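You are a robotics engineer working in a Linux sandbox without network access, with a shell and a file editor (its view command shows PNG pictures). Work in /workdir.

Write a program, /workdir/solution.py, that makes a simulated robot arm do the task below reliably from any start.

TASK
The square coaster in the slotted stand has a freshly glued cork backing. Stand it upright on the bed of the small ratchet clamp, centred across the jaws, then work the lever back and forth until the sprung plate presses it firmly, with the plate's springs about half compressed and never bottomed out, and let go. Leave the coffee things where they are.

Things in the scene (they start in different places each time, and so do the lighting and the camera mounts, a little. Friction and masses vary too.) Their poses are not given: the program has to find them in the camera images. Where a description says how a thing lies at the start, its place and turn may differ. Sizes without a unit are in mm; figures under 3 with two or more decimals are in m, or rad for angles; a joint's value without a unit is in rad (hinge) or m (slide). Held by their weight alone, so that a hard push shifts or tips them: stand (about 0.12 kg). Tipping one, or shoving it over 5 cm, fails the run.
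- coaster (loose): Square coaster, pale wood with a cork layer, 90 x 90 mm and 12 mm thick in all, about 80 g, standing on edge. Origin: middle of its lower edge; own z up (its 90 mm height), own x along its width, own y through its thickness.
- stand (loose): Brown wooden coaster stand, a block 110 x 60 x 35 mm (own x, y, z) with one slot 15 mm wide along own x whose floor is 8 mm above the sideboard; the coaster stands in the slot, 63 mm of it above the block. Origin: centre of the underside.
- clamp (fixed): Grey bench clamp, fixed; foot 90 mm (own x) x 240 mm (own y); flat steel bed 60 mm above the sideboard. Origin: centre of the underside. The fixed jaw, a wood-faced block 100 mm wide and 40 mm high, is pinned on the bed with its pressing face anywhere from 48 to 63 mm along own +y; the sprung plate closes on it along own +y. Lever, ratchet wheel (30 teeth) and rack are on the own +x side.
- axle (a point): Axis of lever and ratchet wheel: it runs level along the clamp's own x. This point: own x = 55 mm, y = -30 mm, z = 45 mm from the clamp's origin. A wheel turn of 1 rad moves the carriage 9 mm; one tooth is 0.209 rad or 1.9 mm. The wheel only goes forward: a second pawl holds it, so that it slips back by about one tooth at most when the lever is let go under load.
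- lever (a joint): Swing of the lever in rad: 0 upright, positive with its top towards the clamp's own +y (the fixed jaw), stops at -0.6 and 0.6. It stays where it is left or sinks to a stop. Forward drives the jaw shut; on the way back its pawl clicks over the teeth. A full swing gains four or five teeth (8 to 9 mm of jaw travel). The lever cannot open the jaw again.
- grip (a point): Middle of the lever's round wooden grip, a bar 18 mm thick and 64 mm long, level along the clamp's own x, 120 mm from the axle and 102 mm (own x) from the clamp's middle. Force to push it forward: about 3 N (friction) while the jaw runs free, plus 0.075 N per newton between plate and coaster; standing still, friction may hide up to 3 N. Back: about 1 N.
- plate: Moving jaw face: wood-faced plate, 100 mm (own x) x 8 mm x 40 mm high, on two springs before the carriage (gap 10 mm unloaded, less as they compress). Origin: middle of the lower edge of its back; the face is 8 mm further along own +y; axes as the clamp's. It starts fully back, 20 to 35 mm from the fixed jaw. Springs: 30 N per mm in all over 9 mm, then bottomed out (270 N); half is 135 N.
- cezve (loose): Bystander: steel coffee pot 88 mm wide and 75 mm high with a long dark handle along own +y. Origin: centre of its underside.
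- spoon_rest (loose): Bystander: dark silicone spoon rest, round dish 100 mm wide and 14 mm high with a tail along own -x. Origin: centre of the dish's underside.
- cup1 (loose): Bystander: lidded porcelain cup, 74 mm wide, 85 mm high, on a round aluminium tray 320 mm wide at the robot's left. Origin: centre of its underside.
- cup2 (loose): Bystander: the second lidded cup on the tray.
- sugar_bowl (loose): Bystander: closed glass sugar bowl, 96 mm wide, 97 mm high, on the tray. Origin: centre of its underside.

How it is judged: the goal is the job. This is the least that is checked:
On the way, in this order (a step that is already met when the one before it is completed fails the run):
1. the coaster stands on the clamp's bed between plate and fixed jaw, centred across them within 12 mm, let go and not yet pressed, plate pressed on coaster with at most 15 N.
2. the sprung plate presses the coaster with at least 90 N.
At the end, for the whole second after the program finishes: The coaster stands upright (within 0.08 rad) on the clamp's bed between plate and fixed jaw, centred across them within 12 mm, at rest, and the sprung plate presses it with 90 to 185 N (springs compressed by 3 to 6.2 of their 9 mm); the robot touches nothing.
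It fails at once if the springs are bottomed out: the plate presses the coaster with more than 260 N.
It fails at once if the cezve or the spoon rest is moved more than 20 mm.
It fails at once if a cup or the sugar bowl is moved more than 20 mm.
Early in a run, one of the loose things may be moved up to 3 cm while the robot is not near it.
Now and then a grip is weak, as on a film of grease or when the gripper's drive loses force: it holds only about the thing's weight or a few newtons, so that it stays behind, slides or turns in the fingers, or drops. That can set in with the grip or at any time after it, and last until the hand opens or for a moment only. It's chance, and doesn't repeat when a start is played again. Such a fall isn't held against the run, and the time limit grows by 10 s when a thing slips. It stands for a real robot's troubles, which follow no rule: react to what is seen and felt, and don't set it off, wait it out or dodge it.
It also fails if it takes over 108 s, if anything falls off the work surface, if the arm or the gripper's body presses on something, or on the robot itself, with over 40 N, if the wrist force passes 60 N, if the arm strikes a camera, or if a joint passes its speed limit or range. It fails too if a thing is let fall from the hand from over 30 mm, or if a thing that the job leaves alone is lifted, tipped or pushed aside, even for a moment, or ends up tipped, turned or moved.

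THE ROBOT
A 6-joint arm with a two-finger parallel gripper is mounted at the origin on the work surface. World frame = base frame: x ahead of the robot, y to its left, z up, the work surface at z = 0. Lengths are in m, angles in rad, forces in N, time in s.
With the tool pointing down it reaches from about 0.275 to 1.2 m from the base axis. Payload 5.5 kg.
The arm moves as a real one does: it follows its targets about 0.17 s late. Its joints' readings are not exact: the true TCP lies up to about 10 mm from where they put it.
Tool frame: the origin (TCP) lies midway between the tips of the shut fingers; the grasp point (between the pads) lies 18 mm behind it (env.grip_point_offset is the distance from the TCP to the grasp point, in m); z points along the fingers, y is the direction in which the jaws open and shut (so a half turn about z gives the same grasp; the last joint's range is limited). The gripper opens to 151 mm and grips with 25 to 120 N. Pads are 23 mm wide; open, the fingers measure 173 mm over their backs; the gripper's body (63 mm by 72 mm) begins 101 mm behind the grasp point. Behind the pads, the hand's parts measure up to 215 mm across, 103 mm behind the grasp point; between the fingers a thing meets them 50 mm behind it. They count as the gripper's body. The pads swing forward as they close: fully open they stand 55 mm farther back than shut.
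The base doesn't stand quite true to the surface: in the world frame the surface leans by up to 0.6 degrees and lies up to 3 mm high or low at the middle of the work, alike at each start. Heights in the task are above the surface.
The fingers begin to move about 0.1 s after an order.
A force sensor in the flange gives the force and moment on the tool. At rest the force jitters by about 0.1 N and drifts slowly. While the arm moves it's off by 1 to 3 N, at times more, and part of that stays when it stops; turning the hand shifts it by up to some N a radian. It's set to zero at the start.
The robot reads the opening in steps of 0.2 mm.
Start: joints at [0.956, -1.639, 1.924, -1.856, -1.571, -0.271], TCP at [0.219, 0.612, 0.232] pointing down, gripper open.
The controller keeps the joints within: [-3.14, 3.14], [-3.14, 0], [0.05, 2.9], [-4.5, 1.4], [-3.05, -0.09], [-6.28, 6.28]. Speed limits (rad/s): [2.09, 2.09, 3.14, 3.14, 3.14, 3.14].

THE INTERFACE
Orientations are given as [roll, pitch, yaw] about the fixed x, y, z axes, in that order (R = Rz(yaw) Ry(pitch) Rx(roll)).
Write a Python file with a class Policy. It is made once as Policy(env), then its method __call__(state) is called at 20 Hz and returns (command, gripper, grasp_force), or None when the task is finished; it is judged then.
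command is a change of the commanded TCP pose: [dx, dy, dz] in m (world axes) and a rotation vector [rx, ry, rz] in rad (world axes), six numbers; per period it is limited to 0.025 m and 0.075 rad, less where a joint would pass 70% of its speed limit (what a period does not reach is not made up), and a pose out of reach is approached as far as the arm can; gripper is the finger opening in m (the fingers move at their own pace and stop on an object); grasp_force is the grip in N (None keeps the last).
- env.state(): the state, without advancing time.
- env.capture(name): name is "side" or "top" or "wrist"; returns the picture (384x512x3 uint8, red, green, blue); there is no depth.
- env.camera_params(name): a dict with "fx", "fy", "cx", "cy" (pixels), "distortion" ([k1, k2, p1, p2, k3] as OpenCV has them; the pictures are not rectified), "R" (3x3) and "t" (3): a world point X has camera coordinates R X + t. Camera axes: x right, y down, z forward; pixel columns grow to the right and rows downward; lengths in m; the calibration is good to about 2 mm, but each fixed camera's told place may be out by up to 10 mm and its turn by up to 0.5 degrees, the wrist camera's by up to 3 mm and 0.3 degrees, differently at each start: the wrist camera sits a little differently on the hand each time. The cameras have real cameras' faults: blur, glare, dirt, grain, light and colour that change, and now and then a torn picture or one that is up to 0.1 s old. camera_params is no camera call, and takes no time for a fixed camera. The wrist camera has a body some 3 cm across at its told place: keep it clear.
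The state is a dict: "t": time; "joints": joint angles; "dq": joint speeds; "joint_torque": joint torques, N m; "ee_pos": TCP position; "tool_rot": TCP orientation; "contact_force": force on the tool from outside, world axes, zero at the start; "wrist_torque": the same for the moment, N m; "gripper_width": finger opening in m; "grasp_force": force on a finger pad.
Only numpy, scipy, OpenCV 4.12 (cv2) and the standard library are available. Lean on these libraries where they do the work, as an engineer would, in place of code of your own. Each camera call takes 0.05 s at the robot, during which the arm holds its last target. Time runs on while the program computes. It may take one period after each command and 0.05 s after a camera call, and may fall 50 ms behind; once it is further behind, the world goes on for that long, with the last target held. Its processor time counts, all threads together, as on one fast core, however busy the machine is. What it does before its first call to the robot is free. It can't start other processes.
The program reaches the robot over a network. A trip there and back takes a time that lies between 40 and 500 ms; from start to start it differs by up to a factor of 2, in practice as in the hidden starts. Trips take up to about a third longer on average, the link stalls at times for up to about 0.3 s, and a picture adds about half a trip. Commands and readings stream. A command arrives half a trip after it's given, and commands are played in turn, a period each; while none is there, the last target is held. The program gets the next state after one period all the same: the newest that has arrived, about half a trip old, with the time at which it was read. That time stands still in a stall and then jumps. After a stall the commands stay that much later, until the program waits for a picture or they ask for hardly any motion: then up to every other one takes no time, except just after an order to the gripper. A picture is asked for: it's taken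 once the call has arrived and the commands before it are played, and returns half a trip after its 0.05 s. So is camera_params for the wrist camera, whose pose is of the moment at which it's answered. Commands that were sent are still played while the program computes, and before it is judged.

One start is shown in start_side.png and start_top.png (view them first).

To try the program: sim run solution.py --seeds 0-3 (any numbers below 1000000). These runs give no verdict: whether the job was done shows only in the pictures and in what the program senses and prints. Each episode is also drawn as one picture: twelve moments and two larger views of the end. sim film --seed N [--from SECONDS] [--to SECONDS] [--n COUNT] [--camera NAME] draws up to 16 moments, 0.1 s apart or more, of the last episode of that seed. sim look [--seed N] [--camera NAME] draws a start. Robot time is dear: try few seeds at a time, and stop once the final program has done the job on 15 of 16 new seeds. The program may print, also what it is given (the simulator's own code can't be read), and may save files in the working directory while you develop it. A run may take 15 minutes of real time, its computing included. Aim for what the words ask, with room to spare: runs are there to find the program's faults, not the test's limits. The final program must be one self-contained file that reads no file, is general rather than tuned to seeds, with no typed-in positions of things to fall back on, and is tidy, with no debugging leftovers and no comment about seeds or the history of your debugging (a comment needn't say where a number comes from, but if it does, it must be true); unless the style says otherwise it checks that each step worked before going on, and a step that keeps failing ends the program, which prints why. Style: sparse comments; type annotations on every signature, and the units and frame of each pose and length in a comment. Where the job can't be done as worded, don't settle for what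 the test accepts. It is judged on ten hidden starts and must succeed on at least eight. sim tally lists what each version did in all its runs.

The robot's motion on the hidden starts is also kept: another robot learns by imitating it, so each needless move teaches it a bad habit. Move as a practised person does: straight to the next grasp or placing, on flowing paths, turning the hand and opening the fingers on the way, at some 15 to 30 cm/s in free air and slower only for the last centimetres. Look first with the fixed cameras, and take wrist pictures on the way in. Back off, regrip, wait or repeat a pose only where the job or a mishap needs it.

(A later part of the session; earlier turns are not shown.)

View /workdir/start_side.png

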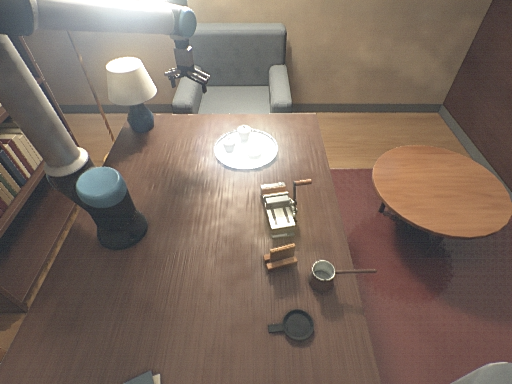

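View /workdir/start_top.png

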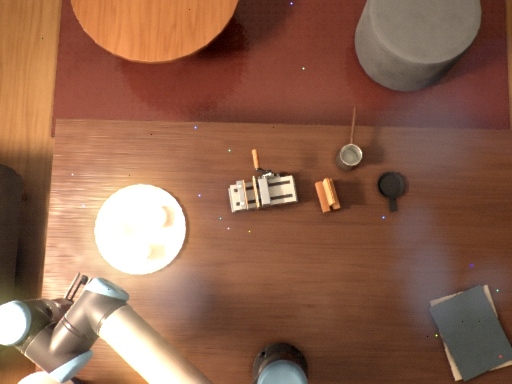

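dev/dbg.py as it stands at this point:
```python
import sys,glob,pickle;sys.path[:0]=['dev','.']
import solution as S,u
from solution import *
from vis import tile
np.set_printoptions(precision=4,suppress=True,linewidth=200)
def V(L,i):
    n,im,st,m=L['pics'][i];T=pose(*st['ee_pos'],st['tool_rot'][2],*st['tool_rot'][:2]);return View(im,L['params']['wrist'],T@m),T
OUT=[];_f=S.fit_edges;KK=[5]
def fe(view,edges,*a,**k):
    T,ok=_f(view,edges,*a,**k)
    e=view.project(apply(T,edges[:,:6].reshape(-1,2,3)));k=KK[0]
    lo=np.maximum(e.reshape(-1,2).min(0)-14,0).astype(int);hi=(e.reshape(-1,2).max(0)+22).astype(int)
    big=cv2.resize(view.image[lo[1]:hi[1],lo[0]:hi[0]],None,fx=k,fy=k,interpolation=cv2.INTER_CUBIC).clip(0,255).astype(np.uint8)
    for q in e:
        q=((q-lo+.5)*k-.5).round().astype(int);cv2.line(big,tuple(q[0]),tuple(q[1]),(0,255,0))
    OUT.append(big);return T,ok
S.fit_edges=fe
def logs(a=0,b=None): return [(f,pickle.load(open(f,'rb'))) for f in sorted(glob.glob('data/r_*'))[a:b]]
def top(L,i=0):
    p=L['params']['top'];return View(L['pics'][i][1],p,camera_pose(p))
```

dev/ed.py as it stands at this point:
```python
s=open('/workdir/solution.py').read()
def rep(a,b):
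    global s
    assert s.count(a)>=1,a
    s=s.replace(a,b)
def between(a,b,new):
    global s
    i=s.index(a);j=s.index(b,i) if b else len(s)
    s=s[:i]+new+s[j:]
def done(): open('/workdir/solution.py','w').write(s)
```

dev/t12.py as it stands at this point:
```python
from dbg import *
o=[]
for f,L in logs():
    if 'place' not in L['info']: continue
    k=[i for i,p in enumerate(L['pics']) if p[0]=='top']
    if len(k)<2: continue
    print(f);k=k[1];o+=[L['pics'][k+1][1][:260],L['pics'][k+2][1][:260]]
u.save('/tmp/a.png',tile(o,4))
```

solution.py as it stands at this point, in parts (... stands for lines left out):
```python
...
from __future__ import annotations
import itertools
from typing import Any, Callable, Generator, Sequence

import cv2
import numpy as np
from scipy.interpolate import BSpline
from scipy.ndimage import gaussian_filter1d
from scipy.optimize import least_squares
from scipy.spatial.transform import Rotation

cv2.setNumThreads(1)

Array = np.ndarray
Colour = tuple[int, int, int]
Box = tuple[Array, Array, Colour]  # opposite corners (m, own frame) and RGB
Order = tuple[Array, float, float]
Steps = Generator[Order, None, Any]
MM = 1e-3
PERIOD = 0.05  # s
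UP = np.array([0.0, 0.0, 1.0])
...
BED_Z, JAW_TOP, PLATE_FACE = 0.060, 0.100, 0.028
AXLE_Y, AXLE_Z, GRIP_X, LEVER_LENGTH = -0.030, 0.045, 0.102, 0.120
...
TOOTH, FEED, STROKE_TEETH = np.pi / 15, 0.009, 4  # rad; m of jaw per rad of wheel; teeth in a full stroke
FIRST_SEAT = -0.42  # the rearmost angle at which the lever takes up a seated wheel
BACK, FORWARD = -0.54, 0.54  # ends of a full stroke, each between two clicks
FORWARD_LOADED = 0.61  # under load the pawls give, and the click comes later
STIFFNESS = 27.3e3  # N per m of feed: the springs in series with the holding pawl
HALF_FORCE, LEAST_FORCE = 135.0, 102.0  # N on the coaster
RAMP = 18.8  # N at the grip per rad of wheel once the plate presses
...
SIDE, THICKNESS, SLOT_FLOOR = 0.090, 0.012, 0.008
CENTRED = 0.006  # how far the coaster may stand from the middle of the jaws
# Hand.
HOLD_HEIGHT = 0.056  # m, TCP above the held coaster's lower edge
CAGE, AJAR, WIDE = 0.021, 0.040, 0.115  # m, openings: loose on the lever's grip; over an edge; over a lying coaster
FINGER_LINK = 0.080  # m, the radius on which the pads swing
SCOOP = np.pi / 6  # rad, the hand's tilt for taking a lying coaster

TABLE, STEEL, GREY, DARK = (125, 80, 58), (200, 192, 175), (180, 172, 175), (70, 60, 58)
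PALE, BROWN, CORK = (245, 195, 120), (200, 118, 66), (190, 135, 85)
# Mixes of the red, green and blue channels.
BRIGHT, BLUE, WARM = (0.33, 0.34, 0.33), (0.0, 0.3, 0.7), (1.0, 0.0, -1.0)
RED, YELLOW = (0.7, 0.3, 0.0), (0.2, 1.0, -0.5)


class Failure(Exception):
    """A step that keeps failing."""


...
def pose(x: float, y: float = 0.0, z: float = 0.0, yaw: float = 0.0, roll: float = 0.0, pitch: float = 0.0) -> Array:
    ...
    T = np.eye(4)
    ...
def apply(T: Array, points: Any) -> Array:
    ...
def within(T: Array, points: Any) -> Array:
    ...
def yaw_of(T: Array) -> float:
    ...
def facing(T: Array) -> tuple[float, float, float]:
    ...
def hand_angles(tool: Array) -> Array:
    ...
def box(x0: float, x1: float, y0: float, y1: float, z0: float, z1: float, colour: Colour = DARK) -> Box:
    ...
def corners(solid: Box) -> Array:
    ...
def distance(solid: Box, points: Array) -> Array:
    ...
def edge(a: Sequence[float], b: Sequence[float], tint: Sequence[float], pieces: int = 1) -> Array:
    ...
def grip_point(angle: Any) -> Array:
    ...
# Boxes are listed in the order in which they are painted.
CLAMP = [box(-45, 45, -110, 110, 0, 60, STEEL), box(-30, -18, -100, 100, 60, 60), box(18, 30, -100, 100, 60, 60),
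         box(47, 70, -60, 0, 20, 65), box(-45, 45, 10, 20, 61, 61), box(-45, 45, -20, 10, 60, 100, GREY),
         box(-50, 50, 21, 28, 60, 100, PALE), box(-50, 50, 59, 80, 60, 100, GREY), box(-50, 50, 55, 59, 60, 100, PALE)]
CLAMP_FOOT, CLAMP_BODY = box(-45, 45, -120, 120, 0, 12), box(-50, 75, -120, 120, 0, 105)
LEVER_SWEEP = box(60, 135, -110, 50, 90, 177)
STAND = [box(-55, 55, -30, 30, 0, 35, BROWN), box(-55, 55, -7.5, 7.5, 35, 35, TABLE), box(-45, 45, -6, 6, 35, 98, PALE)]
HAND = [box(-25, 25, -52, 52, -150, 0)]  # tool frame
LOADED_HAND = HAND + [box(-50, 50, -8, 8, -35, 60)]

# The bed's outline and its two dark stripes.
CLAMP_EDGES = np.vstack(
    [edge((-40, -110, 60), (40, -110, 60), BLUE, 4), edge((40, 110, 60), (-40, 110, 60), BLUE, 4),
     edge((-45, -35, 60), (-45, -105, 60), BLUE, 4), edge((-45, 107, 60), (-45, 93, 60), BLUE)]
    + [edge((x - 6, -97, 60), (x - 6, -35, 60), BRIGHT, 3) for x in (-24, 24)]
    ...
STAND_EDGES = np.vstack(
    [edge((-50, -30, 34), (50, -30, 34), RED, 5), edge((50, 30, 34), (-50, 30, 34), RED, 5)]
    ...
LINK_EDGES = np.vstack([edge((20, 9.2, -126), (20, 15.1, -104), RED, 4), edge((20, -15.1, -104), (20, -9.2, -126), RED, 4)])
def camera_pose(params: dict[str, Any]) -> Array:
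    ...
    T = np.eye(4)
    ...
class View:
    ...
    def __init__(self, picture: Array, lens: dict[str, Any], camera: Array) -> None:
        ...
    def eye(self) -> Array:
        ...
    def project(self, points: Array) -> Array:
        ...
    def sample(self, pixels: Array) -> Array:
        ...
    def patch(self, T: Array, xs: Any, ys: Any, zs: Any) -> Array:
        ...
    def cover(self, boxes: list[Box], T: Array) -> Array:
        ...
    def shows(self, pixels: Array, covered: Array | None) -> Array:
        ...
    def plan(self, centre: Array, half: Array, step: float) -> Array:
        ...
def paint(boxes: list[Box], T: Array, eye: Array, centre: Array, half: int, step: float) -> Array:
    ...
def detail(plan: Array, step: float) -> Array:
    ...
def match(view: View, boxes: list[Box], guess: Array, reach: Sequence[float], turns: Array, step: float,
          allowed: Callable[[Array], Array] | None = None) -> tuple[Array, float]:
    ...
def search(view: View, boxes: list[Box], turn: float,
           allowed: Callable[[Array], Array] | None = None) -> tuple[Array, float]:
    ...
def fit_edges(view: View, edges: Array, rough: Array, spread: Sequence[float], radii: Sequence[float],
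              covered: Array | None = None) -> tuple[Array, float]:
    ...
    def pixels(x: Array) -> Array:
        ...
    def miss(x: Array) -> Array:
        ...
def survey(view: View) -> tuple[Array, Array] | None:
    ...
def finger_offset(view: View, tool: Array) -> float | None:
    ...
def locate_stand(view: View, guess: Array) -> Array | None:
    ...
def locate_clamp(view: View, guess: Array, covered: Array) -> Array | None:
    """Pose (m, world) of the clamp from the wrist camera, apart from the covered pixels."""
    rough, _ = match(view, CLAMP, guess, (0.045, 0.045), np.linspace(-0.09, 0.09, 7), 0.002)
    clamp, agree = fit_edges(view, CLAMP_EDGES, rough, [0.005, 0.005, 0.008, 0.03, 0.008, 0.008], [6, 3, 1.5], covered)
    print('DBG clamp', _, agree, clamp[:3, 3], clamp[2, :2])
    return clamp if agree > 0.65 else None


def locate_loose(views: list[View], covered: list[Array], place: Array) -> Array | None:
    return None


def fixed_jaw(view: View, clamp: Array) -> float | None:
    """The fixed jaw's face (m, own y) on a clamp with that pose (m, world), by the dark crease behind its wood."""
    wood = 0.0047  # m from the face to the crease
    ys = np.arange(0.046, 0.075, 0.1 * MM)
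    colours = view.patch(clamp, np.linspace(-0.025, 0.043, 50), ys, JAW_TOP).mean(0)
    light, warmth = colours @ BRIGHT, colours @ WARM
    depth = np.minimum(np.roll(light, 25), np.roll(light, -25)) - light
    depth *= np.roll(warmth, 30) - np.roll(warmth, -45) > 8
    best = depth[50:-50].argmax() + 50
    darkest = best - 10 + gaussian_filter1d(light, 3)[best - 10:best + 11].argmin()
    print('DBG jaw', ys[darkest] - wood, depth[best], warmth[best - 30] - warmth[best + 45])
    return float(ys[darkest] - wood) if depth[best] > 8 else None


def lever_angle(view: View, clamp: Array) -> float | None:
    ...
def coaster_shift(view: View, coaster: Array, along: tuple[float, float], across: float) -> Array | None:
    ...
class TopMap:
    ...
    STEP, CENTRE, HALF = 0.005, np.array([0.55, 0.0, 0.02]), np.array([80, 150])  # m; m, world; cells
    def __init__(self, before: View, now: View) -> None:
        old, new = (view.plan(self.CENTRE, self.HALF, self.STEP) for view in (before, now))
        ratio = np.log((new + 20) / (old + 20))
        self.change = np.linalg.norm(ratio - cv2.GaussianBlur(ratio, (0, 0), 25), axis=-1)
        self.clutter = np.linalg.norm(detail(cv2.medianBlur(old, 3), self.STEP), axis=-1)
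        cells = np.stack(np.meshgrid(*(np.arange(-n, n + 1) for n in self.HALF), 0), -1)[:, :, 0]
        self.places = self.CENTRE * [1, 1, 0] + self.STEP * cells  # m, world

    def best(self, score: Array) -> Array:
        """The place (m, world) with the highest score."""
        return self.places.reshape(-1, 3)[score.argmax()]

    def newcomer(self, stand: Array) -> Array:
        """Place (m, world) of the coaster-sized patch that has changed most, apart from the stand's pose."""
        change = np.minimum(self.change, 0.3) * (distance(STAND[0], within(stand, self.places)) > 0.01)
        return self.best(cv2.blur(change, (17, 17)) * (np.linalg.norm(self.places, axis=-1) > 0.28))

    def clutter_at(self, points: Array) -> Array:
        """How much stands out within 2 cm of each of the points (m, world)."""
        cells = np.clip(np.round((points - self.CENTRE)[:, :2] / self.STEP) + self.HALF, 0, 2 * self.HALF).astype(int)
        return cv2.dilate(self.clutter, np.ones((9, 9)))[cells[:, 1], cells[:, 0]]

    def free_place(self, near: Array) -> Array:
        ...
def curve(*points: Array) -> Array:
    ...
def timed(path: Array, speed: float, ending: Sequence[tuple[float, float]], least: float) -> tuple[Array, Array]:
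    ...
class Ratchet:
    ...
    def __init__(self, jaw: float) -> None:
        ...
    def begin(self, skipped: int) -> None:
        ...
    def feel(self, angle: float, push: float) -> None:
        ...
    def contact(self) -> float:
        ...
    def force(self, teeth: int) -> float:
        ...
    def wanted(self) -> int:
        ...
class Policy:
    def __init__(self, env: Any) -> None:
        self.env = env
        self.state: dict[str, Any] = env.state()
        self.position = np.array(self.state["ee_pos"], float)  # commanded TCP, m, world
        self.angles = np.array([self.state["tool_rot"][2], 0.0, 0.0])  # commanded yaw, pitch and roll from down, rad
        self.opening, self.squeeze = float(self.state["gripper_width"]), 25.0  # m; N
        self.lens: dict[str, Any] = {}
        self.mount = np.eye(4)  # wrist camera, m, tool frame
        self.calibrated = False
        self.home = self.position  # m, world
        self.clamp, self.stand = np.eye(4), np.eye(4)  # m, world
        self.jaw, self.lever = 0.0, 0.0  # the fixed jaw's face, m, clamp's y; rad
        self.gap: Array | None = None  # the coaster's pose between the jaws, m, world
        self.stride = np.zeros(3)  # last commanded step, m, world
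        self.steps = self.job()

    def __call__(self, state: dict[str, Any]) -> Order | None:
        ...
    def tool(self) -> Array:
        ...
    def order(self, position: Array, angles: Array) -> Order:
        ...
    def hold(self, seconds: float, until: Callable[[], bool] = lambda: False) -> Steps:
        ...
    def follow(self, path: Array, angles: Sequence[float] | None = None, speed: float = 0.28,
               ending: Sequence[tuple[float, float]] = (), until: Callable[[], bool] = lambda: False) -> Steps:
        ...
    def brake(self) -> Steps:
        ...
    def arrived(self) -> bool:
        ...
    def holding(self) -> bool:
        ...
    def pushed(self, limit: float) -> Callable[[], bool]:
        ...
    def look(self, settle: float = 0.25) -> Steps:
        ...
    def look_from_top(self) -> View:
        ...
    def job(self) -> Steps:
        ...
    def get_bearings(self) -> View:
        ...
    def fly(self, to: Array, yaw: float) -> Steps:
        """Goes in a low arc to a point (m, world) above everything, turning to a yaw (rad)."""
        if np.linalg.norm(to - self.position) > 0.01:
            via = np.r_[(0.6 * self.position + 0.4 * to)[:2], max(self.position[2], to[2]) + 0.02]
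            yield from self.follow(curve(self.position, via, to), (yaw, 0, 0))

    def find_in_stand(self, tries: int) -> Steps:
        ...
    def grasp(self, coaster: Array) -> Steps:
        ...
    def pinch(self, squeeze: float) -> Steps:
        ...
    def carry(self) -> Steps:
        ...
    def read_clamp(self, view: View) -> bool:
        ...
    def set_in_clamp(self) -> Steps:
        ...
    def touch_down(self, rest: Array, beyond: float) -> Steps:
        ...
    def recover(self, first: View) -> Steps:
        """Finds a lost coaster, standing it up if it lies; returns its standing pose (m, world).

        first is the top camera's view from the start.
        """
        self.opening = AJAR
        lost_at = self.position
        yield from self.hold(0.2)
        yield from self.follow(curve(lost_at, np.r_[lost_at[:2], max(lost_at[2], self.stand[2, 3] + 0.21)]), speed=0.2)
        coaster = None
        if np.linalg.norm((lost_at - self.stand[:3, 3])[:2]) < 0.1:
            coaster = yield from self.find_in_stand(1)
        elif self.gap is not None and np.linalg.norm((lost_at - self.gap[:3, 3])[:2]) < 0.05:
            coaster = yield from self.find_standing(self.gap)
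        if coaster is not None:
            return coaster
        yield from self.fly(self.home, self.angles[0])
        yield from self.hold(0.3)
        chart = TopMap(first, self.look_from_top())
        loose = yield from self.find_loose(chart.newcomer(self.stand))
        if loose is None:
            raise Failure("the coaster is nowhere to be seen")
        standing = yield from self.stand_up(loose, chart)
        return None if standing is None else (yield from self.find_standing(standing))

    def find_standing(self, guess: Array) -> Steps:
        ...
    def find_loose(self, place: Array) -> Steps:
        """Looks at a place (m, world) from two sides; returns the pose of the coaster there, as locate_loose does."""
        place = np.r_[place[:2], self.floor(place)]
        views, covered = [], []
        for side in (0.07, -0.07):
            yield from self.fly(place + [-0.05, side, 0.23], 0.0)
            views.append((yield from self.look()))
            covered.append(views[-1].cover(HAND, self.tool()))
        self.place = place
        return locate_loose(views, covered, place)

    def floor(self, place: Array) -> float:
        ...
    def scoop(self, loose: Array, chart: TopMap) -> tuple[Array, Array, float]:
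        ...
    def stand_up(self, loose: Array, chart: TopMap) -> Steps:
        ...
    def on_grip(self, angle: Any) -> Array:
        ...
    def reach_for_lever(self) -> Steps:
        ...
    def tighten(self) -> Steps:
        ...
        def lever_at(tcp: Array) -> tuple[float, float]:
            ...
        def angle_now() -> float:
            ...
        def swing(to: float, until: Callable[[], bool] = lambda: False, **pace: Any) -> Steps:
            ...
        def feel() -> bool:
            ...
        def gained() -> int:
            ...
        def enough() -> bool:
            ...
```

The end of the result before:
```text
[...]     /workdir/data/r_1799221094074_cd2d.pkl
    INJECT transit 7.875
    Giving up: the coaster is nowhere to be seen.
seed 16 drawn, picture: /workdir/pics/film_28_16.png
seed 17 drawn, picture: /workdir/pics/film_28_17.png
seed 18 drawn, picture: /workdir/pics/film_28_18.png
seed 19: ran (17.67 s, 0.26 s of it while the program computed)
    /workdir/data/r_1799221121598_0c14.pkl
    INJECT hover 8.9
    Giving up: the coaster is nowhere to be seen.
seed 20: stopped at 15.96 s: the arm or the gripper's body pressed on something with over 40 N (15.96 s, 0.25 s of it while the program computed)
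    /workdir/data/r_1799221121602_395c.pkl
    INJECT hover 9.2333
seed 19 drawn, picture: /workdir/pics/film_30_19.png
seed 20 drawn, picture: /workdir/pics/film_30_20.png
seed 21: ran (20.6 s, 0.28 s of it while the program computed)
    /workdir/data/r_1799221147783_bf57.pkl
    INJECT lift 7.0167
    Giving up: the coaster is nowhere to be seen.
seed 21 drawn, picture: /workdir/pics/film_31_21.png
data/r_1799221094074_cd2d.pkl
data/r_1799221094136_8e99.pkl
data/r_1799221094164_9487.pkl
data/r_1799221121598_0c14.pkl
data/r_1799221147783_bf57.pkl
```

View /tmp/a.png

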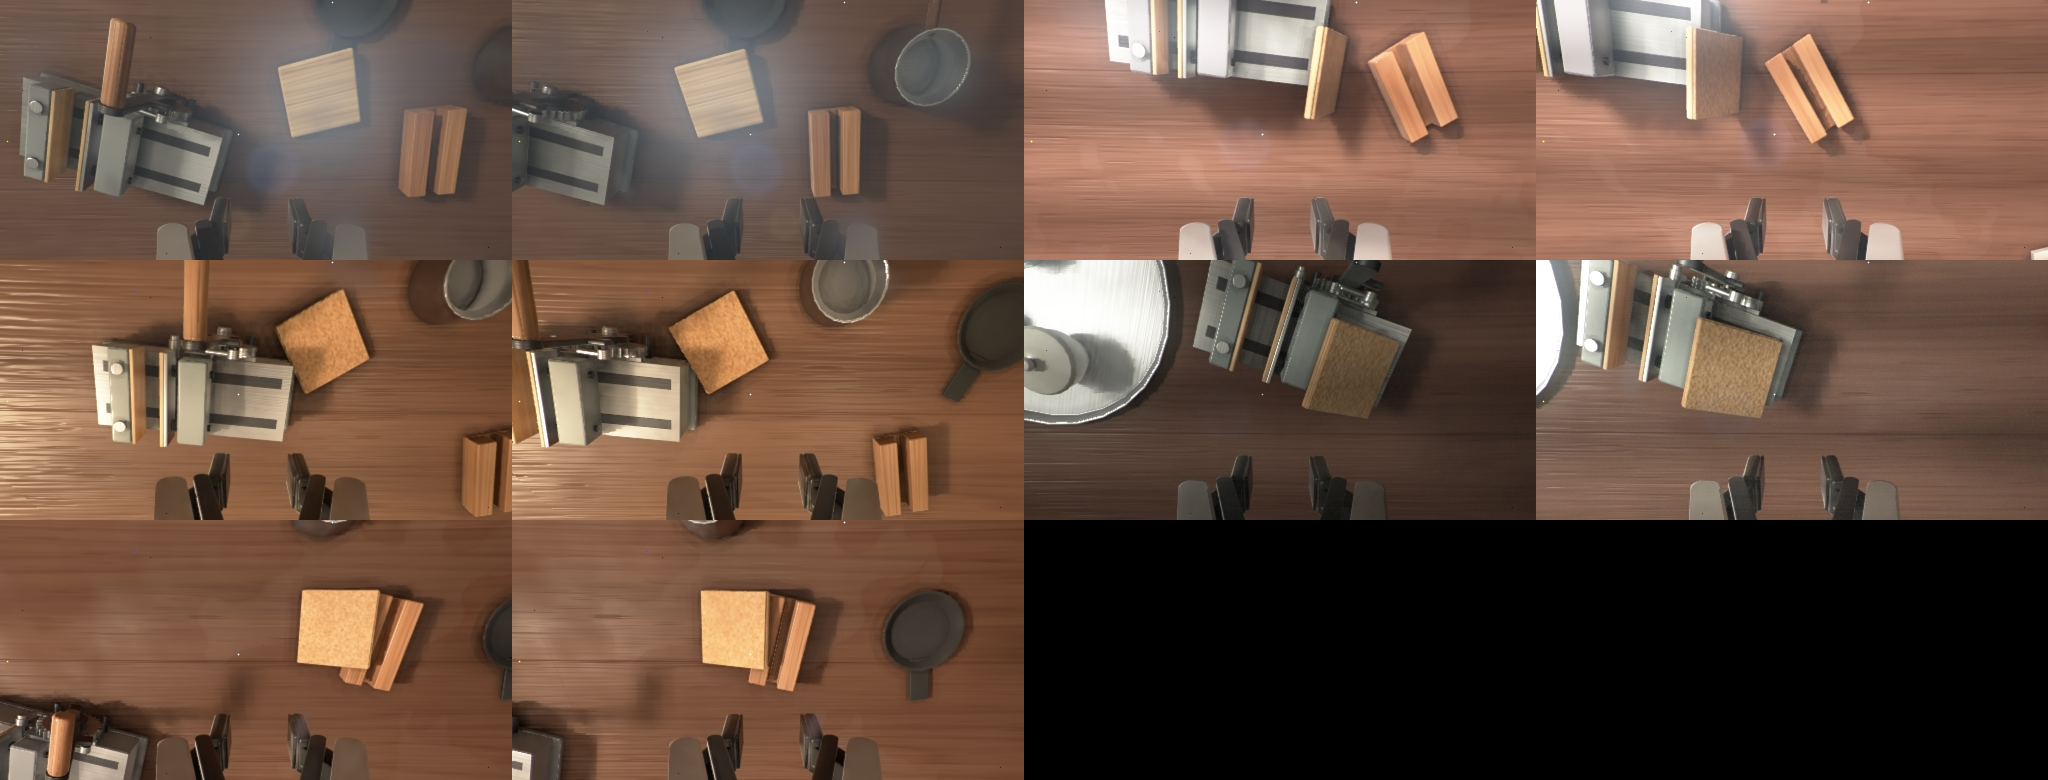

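```bash
cd /workdir; python3 - <<'E'
import sys;sys.path.insert(0,'dev')
from dbg import *
L=pickle.load(open(glob.glob('data/r_*395c*')[0],'rb'))
print([p[0] for p in L['pics']], L['cmd'][-1], L['st'][-1]['t'])
k=[i for i,p in enumerate(L['pics']) if p[0]=='top']
if len(k)>1: print(TopMap(top(L),top(L,k[1])).newcomer(L['info']['stand']))
E
```

View /workdir/pics/film_30_20.png

```text
['top', 'wrist', 'wrist'] (array([0.371 , 0.2363, 0.2575]), 0.04) 11.0417
```

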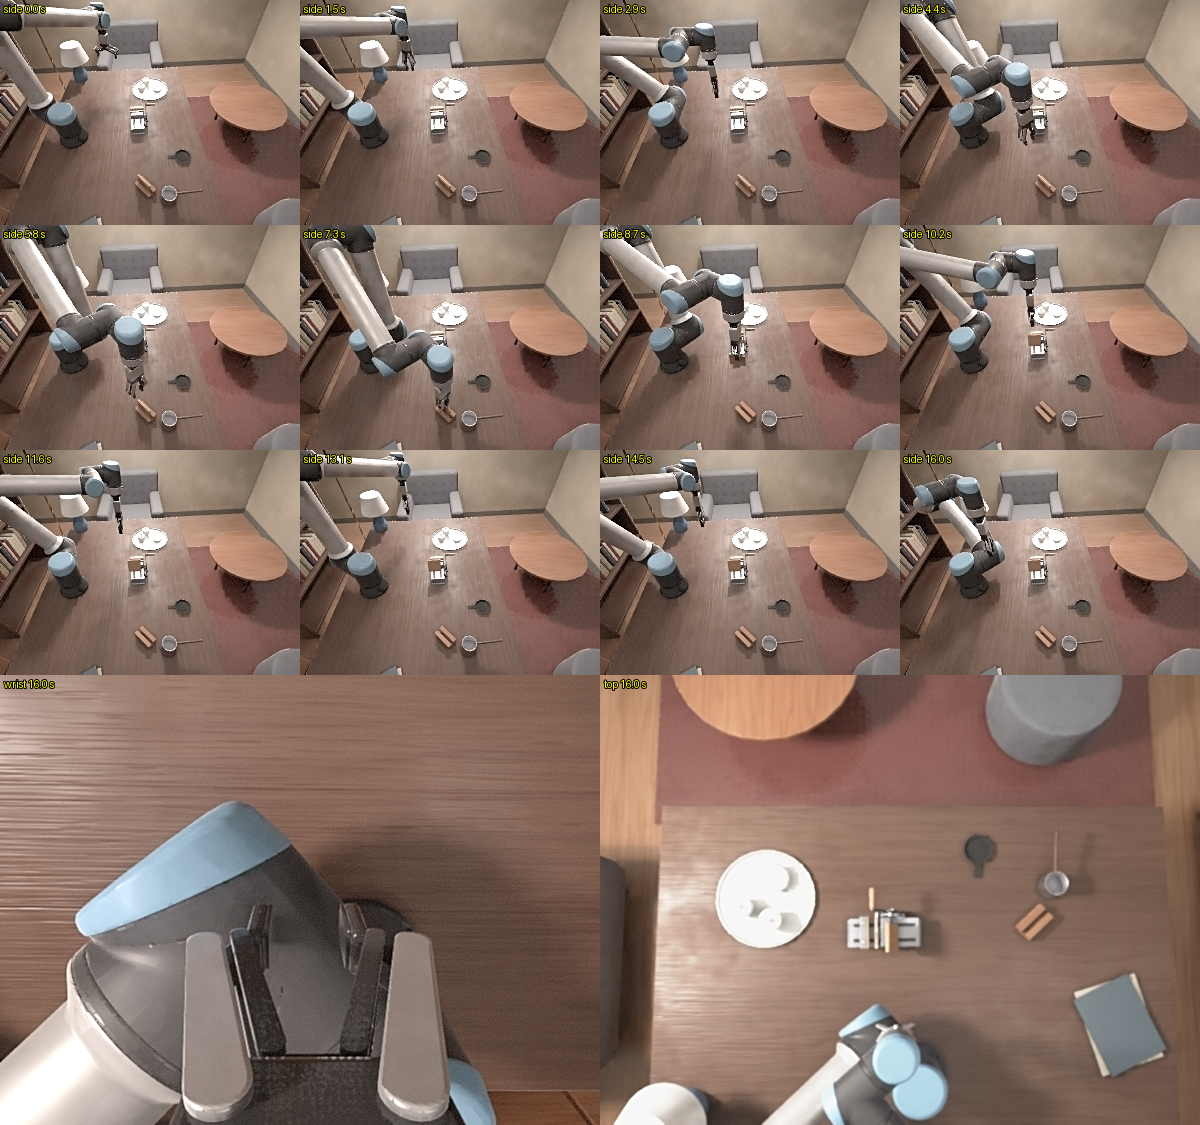

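```bash
cd /workdir; python3 - <<'E'
import sys;sys.path.insert(0,'dev')
from ed import *
between("def locate_loose(","def fixed_jaw(",'''def locate_loose(views: list[View], place: Array) -> Array | None:
    """Pose (m, world) of a coaster that rests any way up near a place on the surface (m, world).

    The pose has its origin in the coaster's middle and z along its upward normal.
    """
    outward = np.array([[1.0, 0, 0], [0, 1, 0], [-1, 0, 0], [0, -1, 0]])
    sideways = np.roll(outward, -1, 0)
    rim = SIDE / 2 * (outward[:, None] + sideways[:, None] * np.linspace(-0.85, 0.85, 7)[:, None])

    def turn(x: Array) -> Array:
        return (Rotation.from_rotvec(x[3:].T * [1, 1, 0]) * Rotation.from_rotvec(x[3:].T * UP)).as_matrix()

    def cost(x: Array, blur: float, maps: list[Array]) -> Array:
        R, middle = turn(x), x[:3].T
        total = np.zeros(len(R))
        for view, woody in zip(views, maps):
            eye = np.einsum("nji,nj->ni", R, view.eye - middle)
            # A side's outline is its far edge where the camera sees that side, else its near edge.
            lift = THICKNESS / 2 * np.sign(eye[:, 2:]) * np.where(eye @ outward.T > SIDE / 2, -1, 1)
            own = (rim + lift[..., None, None] * UP).reshape(len(R), -1, 3)
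            pixels = view.project(own @ R.transpose(0, 2, 1) + middle[:, None]).reshape(-1, *rim.shape[:2], 2)
            along = (pixels[:, :, -1] - pixels[:, :, 0]) * np.sign(eye[:, 2])[:, None, None]
            length = np.linalg.norm(along, axis=-1, keepdims=True) + 1e-6
            left = (blur * along[..., ::-1] * [1, -1] / length)[:, :, None]
            inner, outer = (cv2.remap(woody, (pixels + side * left).reshape(len(R), -1, 2).astype(np.float32), None,
                                      cv2.INTER_LINEAR, borderMode=cv2.BORDER_REPLICATE) for side in (1, -1))
            total += (np.tanh((inner - outer) / 0.3).reshape(-1, *rim.shape[:2]).mean(2) * np.minimum(length[..., 0] / 30, 1)).mean(1)
        lowest = middle[:, 2] - np.abs(R[:, 2]) @ [SIDE / 2, SIDE / 2, THICKNESS / 2]
        return 30 * np.maximum(place[2] - 0.004 - lowest, 0) - total / len(views)

    def descend(start: Array, spread: Array, blur: float, seed: int) -> Any:
        maps = [np.log(np.maximum(cv2.GaussianBlur(view.image, (0, 0), blur / 2) @ np.float32(WOODY), 0) + 20)
                for view in views]
        return differential_evolution(cost, np.c_[start - spread, start + spread], (blur, maps), "rand1bin", maxiter=70,
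                                      popsize=25, mutation=(0.3, 0.7), recombination=0.9, tol=0.003, polish=False, rng=seed,
                                      updating="deferred", vectorized=True)

    results = []
    for seed, height in enumerate((0.02, 0.04, 0.09, 0.12)):
        rough = descend(np.r_[place + height * UP, 0, 0, 0], np.array([0.06, 0.06, 0.035, 1.6, 1.6, 0.9]), 5.0, seed)
        results.append(descend(rough.x, np.array([0.008, 0.008, 0.015, 0.25, 0.25, 0.1]), 1.5, seed))
        print('DBG loose', rough.fun, results[-1].fun, results[-1].x)
    best = min(results, key=lambda result: result.fun)
    loose = pose(*best.x[:3])
    loose[:3, :3] = turn(best.x[:, None])[0]
    return (loose if loose[2, 2] > 0 else loose @ pose(0, roll=np.pi)) if best.fun < -0.4 else None


''')
rep("import least_squares","import differential_evolution, least_squares")
rep("RED, YELLOW = (0.7, 0.3, 0.0), (0.2, 1.0, -0.5)","RED, YELLOW, WOODY = (0.7, 0.3, 0.0), (0.2, 1.0, -0.5), (0.6, 0.7, -1.1)")
rep("PALE, BROWN, CORK = (245, 195, 120), (200, 118, 66), (190, 135, 85)","PALE, BROWN = (245, 195, 120), (200, 118, 66)")
rep("        views, covered = [], []\n","        views = []\n");rep("            covered.append(views[-1].cover(HAND, self.tool()))\n","");rep("locate_loose(views, covered, place)","locate_loose(views, place)")
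rep("HAND = [box(-25, 25, -52, 52, -150, 0)]  # tool frame\nLOADED_HAND = HAND + [box(-50, 50, -8, 8, -35, 60)]","LOADED_HAND = [box(-25, 25, -45, 45, -150, 0), box(-50, 50, -8, 8, -35, 60)]  # tool frame")
between("        ratio = np.log((new","        self.clutter =",'''        ratio = cv2.GaussianBlur(np.log((new + 30) / (old + 30)), (0, 0), 1)
        ratio -= np.median(ratio, axis=(0, 1))
        # A new shadow only darkens; the coaster lightens the surface, and tints the clamp.
        self.change = np.maximum(ratio @ BRIGHT, 0) + np.maximum(ratio @ WARM, 0)
''')
between("    def newcomer(","    def clutter_at",'''    def newcomer(self, near: Array) -> Array:
        """Place (m, world) within reach of a point (m, world) where a coaster-sized patch has changed most."""
        handy = (np.linalg.norm((self.places - near)[..., :2], axis=-1) < 0.25) & (self.places[..., 0] > 0.33)
        return self.best(cv2.GaussianBlur(np.minimum(self.change, 0.4), (0, 0), 6) * handy)

''')
rep("chart.newcomer(self.stand)","chart.newcomer(lost_at)")
rep("self.fly(self.home, self.angles[0])","self.fly(*self.home)")
rep("self.home = self.position  # m, world","self.home = self.position, self.angles[0]  # out of the top camera's way: m, world; rad")
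rep('''            via = np.r_[(0.6 * self.position + 0.4 * to)[:2], max(self.position[2], to[2]) + 0.02]
''','''            line = np.linspace(self.position, to)[:, :2]
            nearest = line[np.linalg.norm(line, axis=1).argmin()]
            bulge = 2 * nearest * max(0.0, 0.36 / np.linalg.norm(nearest) - 1)  # keeps the hand off the shoulder
            via = np.r_[line.mean(0) + bulge, max(self.position[2], to[2]) + 0.02]
''')
done()
E
cat > dev/t12.py <<'E'
from dbg import *
import time
o=[]
for f,L in logs(int(sys.argv[1])):
    if 'place' not in L['info']: continue
    k=[i for i,p in enumerate(L['pics']) if p[0]=='top']
    if len(k)<2: continue
    print(f);k=k[1];vs=[V(L,k+1)[0],V(L,k+2)[0]];pl=L['info']['place']
    nw=TopMap(top(L),top(L,k)).newcomer(pl);nw[2]=pl[2]
    t=time.process_time();T=locate_loose(vs,nw);print(pl,nw,time.process_time()-t)
    for v in vs:
        im=v.image.astype(np.uint8)
        if T is not None:
            q=v.project(apply(T,corners(box(-45,45,-45,45,-6,6))));c=q.mean(0).astype(int);lo=np.maximum(c-70,0)
            im=cv2.resize(im[lo[1]:lo[1]+140,lo[0]:lo[0]+140],None,fx=3,fy=3,interpolation=cv2.INTER_CUBIC);q=((q-lo+.5)*3-.5).round().astype(int)
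            for a in range(8):
                for b in (1,2,4):
                    if not a&b: cv2.line(im,tuple(q[a]),tuple(q[a|b]),(0,255,0))
        o.append(im)
u.save('/tmp/a.png',tile(o,4))
E
python3 dev/t12.py 0
```

View /tmp/a.png

```text
data/r_1799221094074_cd2d.pkl
DBG loose -0.9847264662384987 -0.965801052749157 [ 0.62   -0.1692  0.0159 -0.0576 -0.0809  0.2518]
DBG loose -0.9847980961203575 -0.9658317416906357 [ 0.6202 -0.1691  0.0166 -0.0602 -0.0918  0.2479]
DBG loose -0.7115704789757729 -0.6147300750017166 [ 0.6235 -0.1621  0.0474 -0.4115  0.5408  0.1686]
DBG loose -0.5782433180138469 -0.4547359276912175 [ 0.6298 -0.1642  0.0781 -0.2784  0.816   0.2138]
[ 0.61   -0.16    0.0068] [ 0.615  -0.155   0.0068] 0.9669068219999999
data/r_1799221094136_8e99.pkl
DBG loose -0.6356978118419647 -0.5620666742324829 [ 0.5447 -0.0275  0.0633 -0.1328  0.6332 -0.1254]
DBG loose -0.6119560822844505 -0.5623965673148632 [ 0.5447 -0.0276  0.0643 -0.1347  0.6324 -0.1251]
DBG loose -0.5671119288000974 -0.3904071093801203 [ 0.55   -0.0303  0.0621  0.0085  1.2461 -0.3505]
DBG loose -0.5015696473419666 -0.37809825083240867 [ 0.5512 -0.067   0.1195  0.4352 -1.418   0.872 ]
[ 0.475  -0.095   0.0067] [ 0.495  -0.08    0.0067] 1.254208856
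data/r_1799221094164_9487.pkl
DBG loose -0.9643550142645836 -0.9329448118805885 [ 0.6236 -0.092   0.0208  0.2582  0.057   0.4854]
DBG loose -0.9634149372577667 -0.932830736041069 [ 0.6236 -0.092   0.0199  0.2425  0.0857  0.4879]
DBG loose -0.6930393688380718 -0.5878837706986815 [ 0.6266 -0.0951  0.045   0.5379  0.3749  0.4792]
DBG loose -0.5100818406790495 -0.4423030810430646 [ 0.657  -0.0866  0.1394 -0.3701 -0.9058  0.1618]
[ 0.6    -0.08    0.0043] [ 0.6    -0.075   0.0043] 1.1488162320000002
data/r_1799221121598_0c14.pkl
DBG loose -0.7241118364036083 -0.6432366473600268 [ 0.3676  0.1607  0.0743  0.2569 -0.0505 -0.2991]
DBG loose -0.9141446202993393 -0.8654670491814613 [ 0.3678  0.1585  0.0877  0.4816 -0.17   -0.3026]
DBG loose -0.9255103841423988 -0.8651857525110245 [ 0.3677  0.1585  0.0874  0.4669 -0.1585 -0.2985]
DBG loose -0.9251110404729843 -0.8648115694522858 [ 0.3678  0.1585  0.0878  0.4782 -0.1557 -0.2965]
[0.37   0.165  0.0047] [0.37   0.175  0.0047] 1.0732628020000003
data/r_1799221147783_bf57.pkl
DBG loose -0.9511796534061432 -0.9009188562631607 [ 0.5845 -0.2518  0.0307 -0.4657  0.0584 -0.0071]
DBG loose -0.9510123282670975 -0.9014095813035965 [ 0.5845 -0.2518  0.0305 -0.4795  0.0572 -0.006 ]
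DBG loose -0.8519479632377625 -0.7627545893192291 [ 0.5859 -0.2493  0.0465 -0.6389  0.0271 -0.0095]
DBG loose -0.6978240790776908 -0.48148000328455964 [ 0.5858 -0.2573  0.1127 -0.7905  0.046  -0.0334]
[ 0.59  -0.225  0.006] [ 0.59  -0.235  0.006] 1.062104969
```

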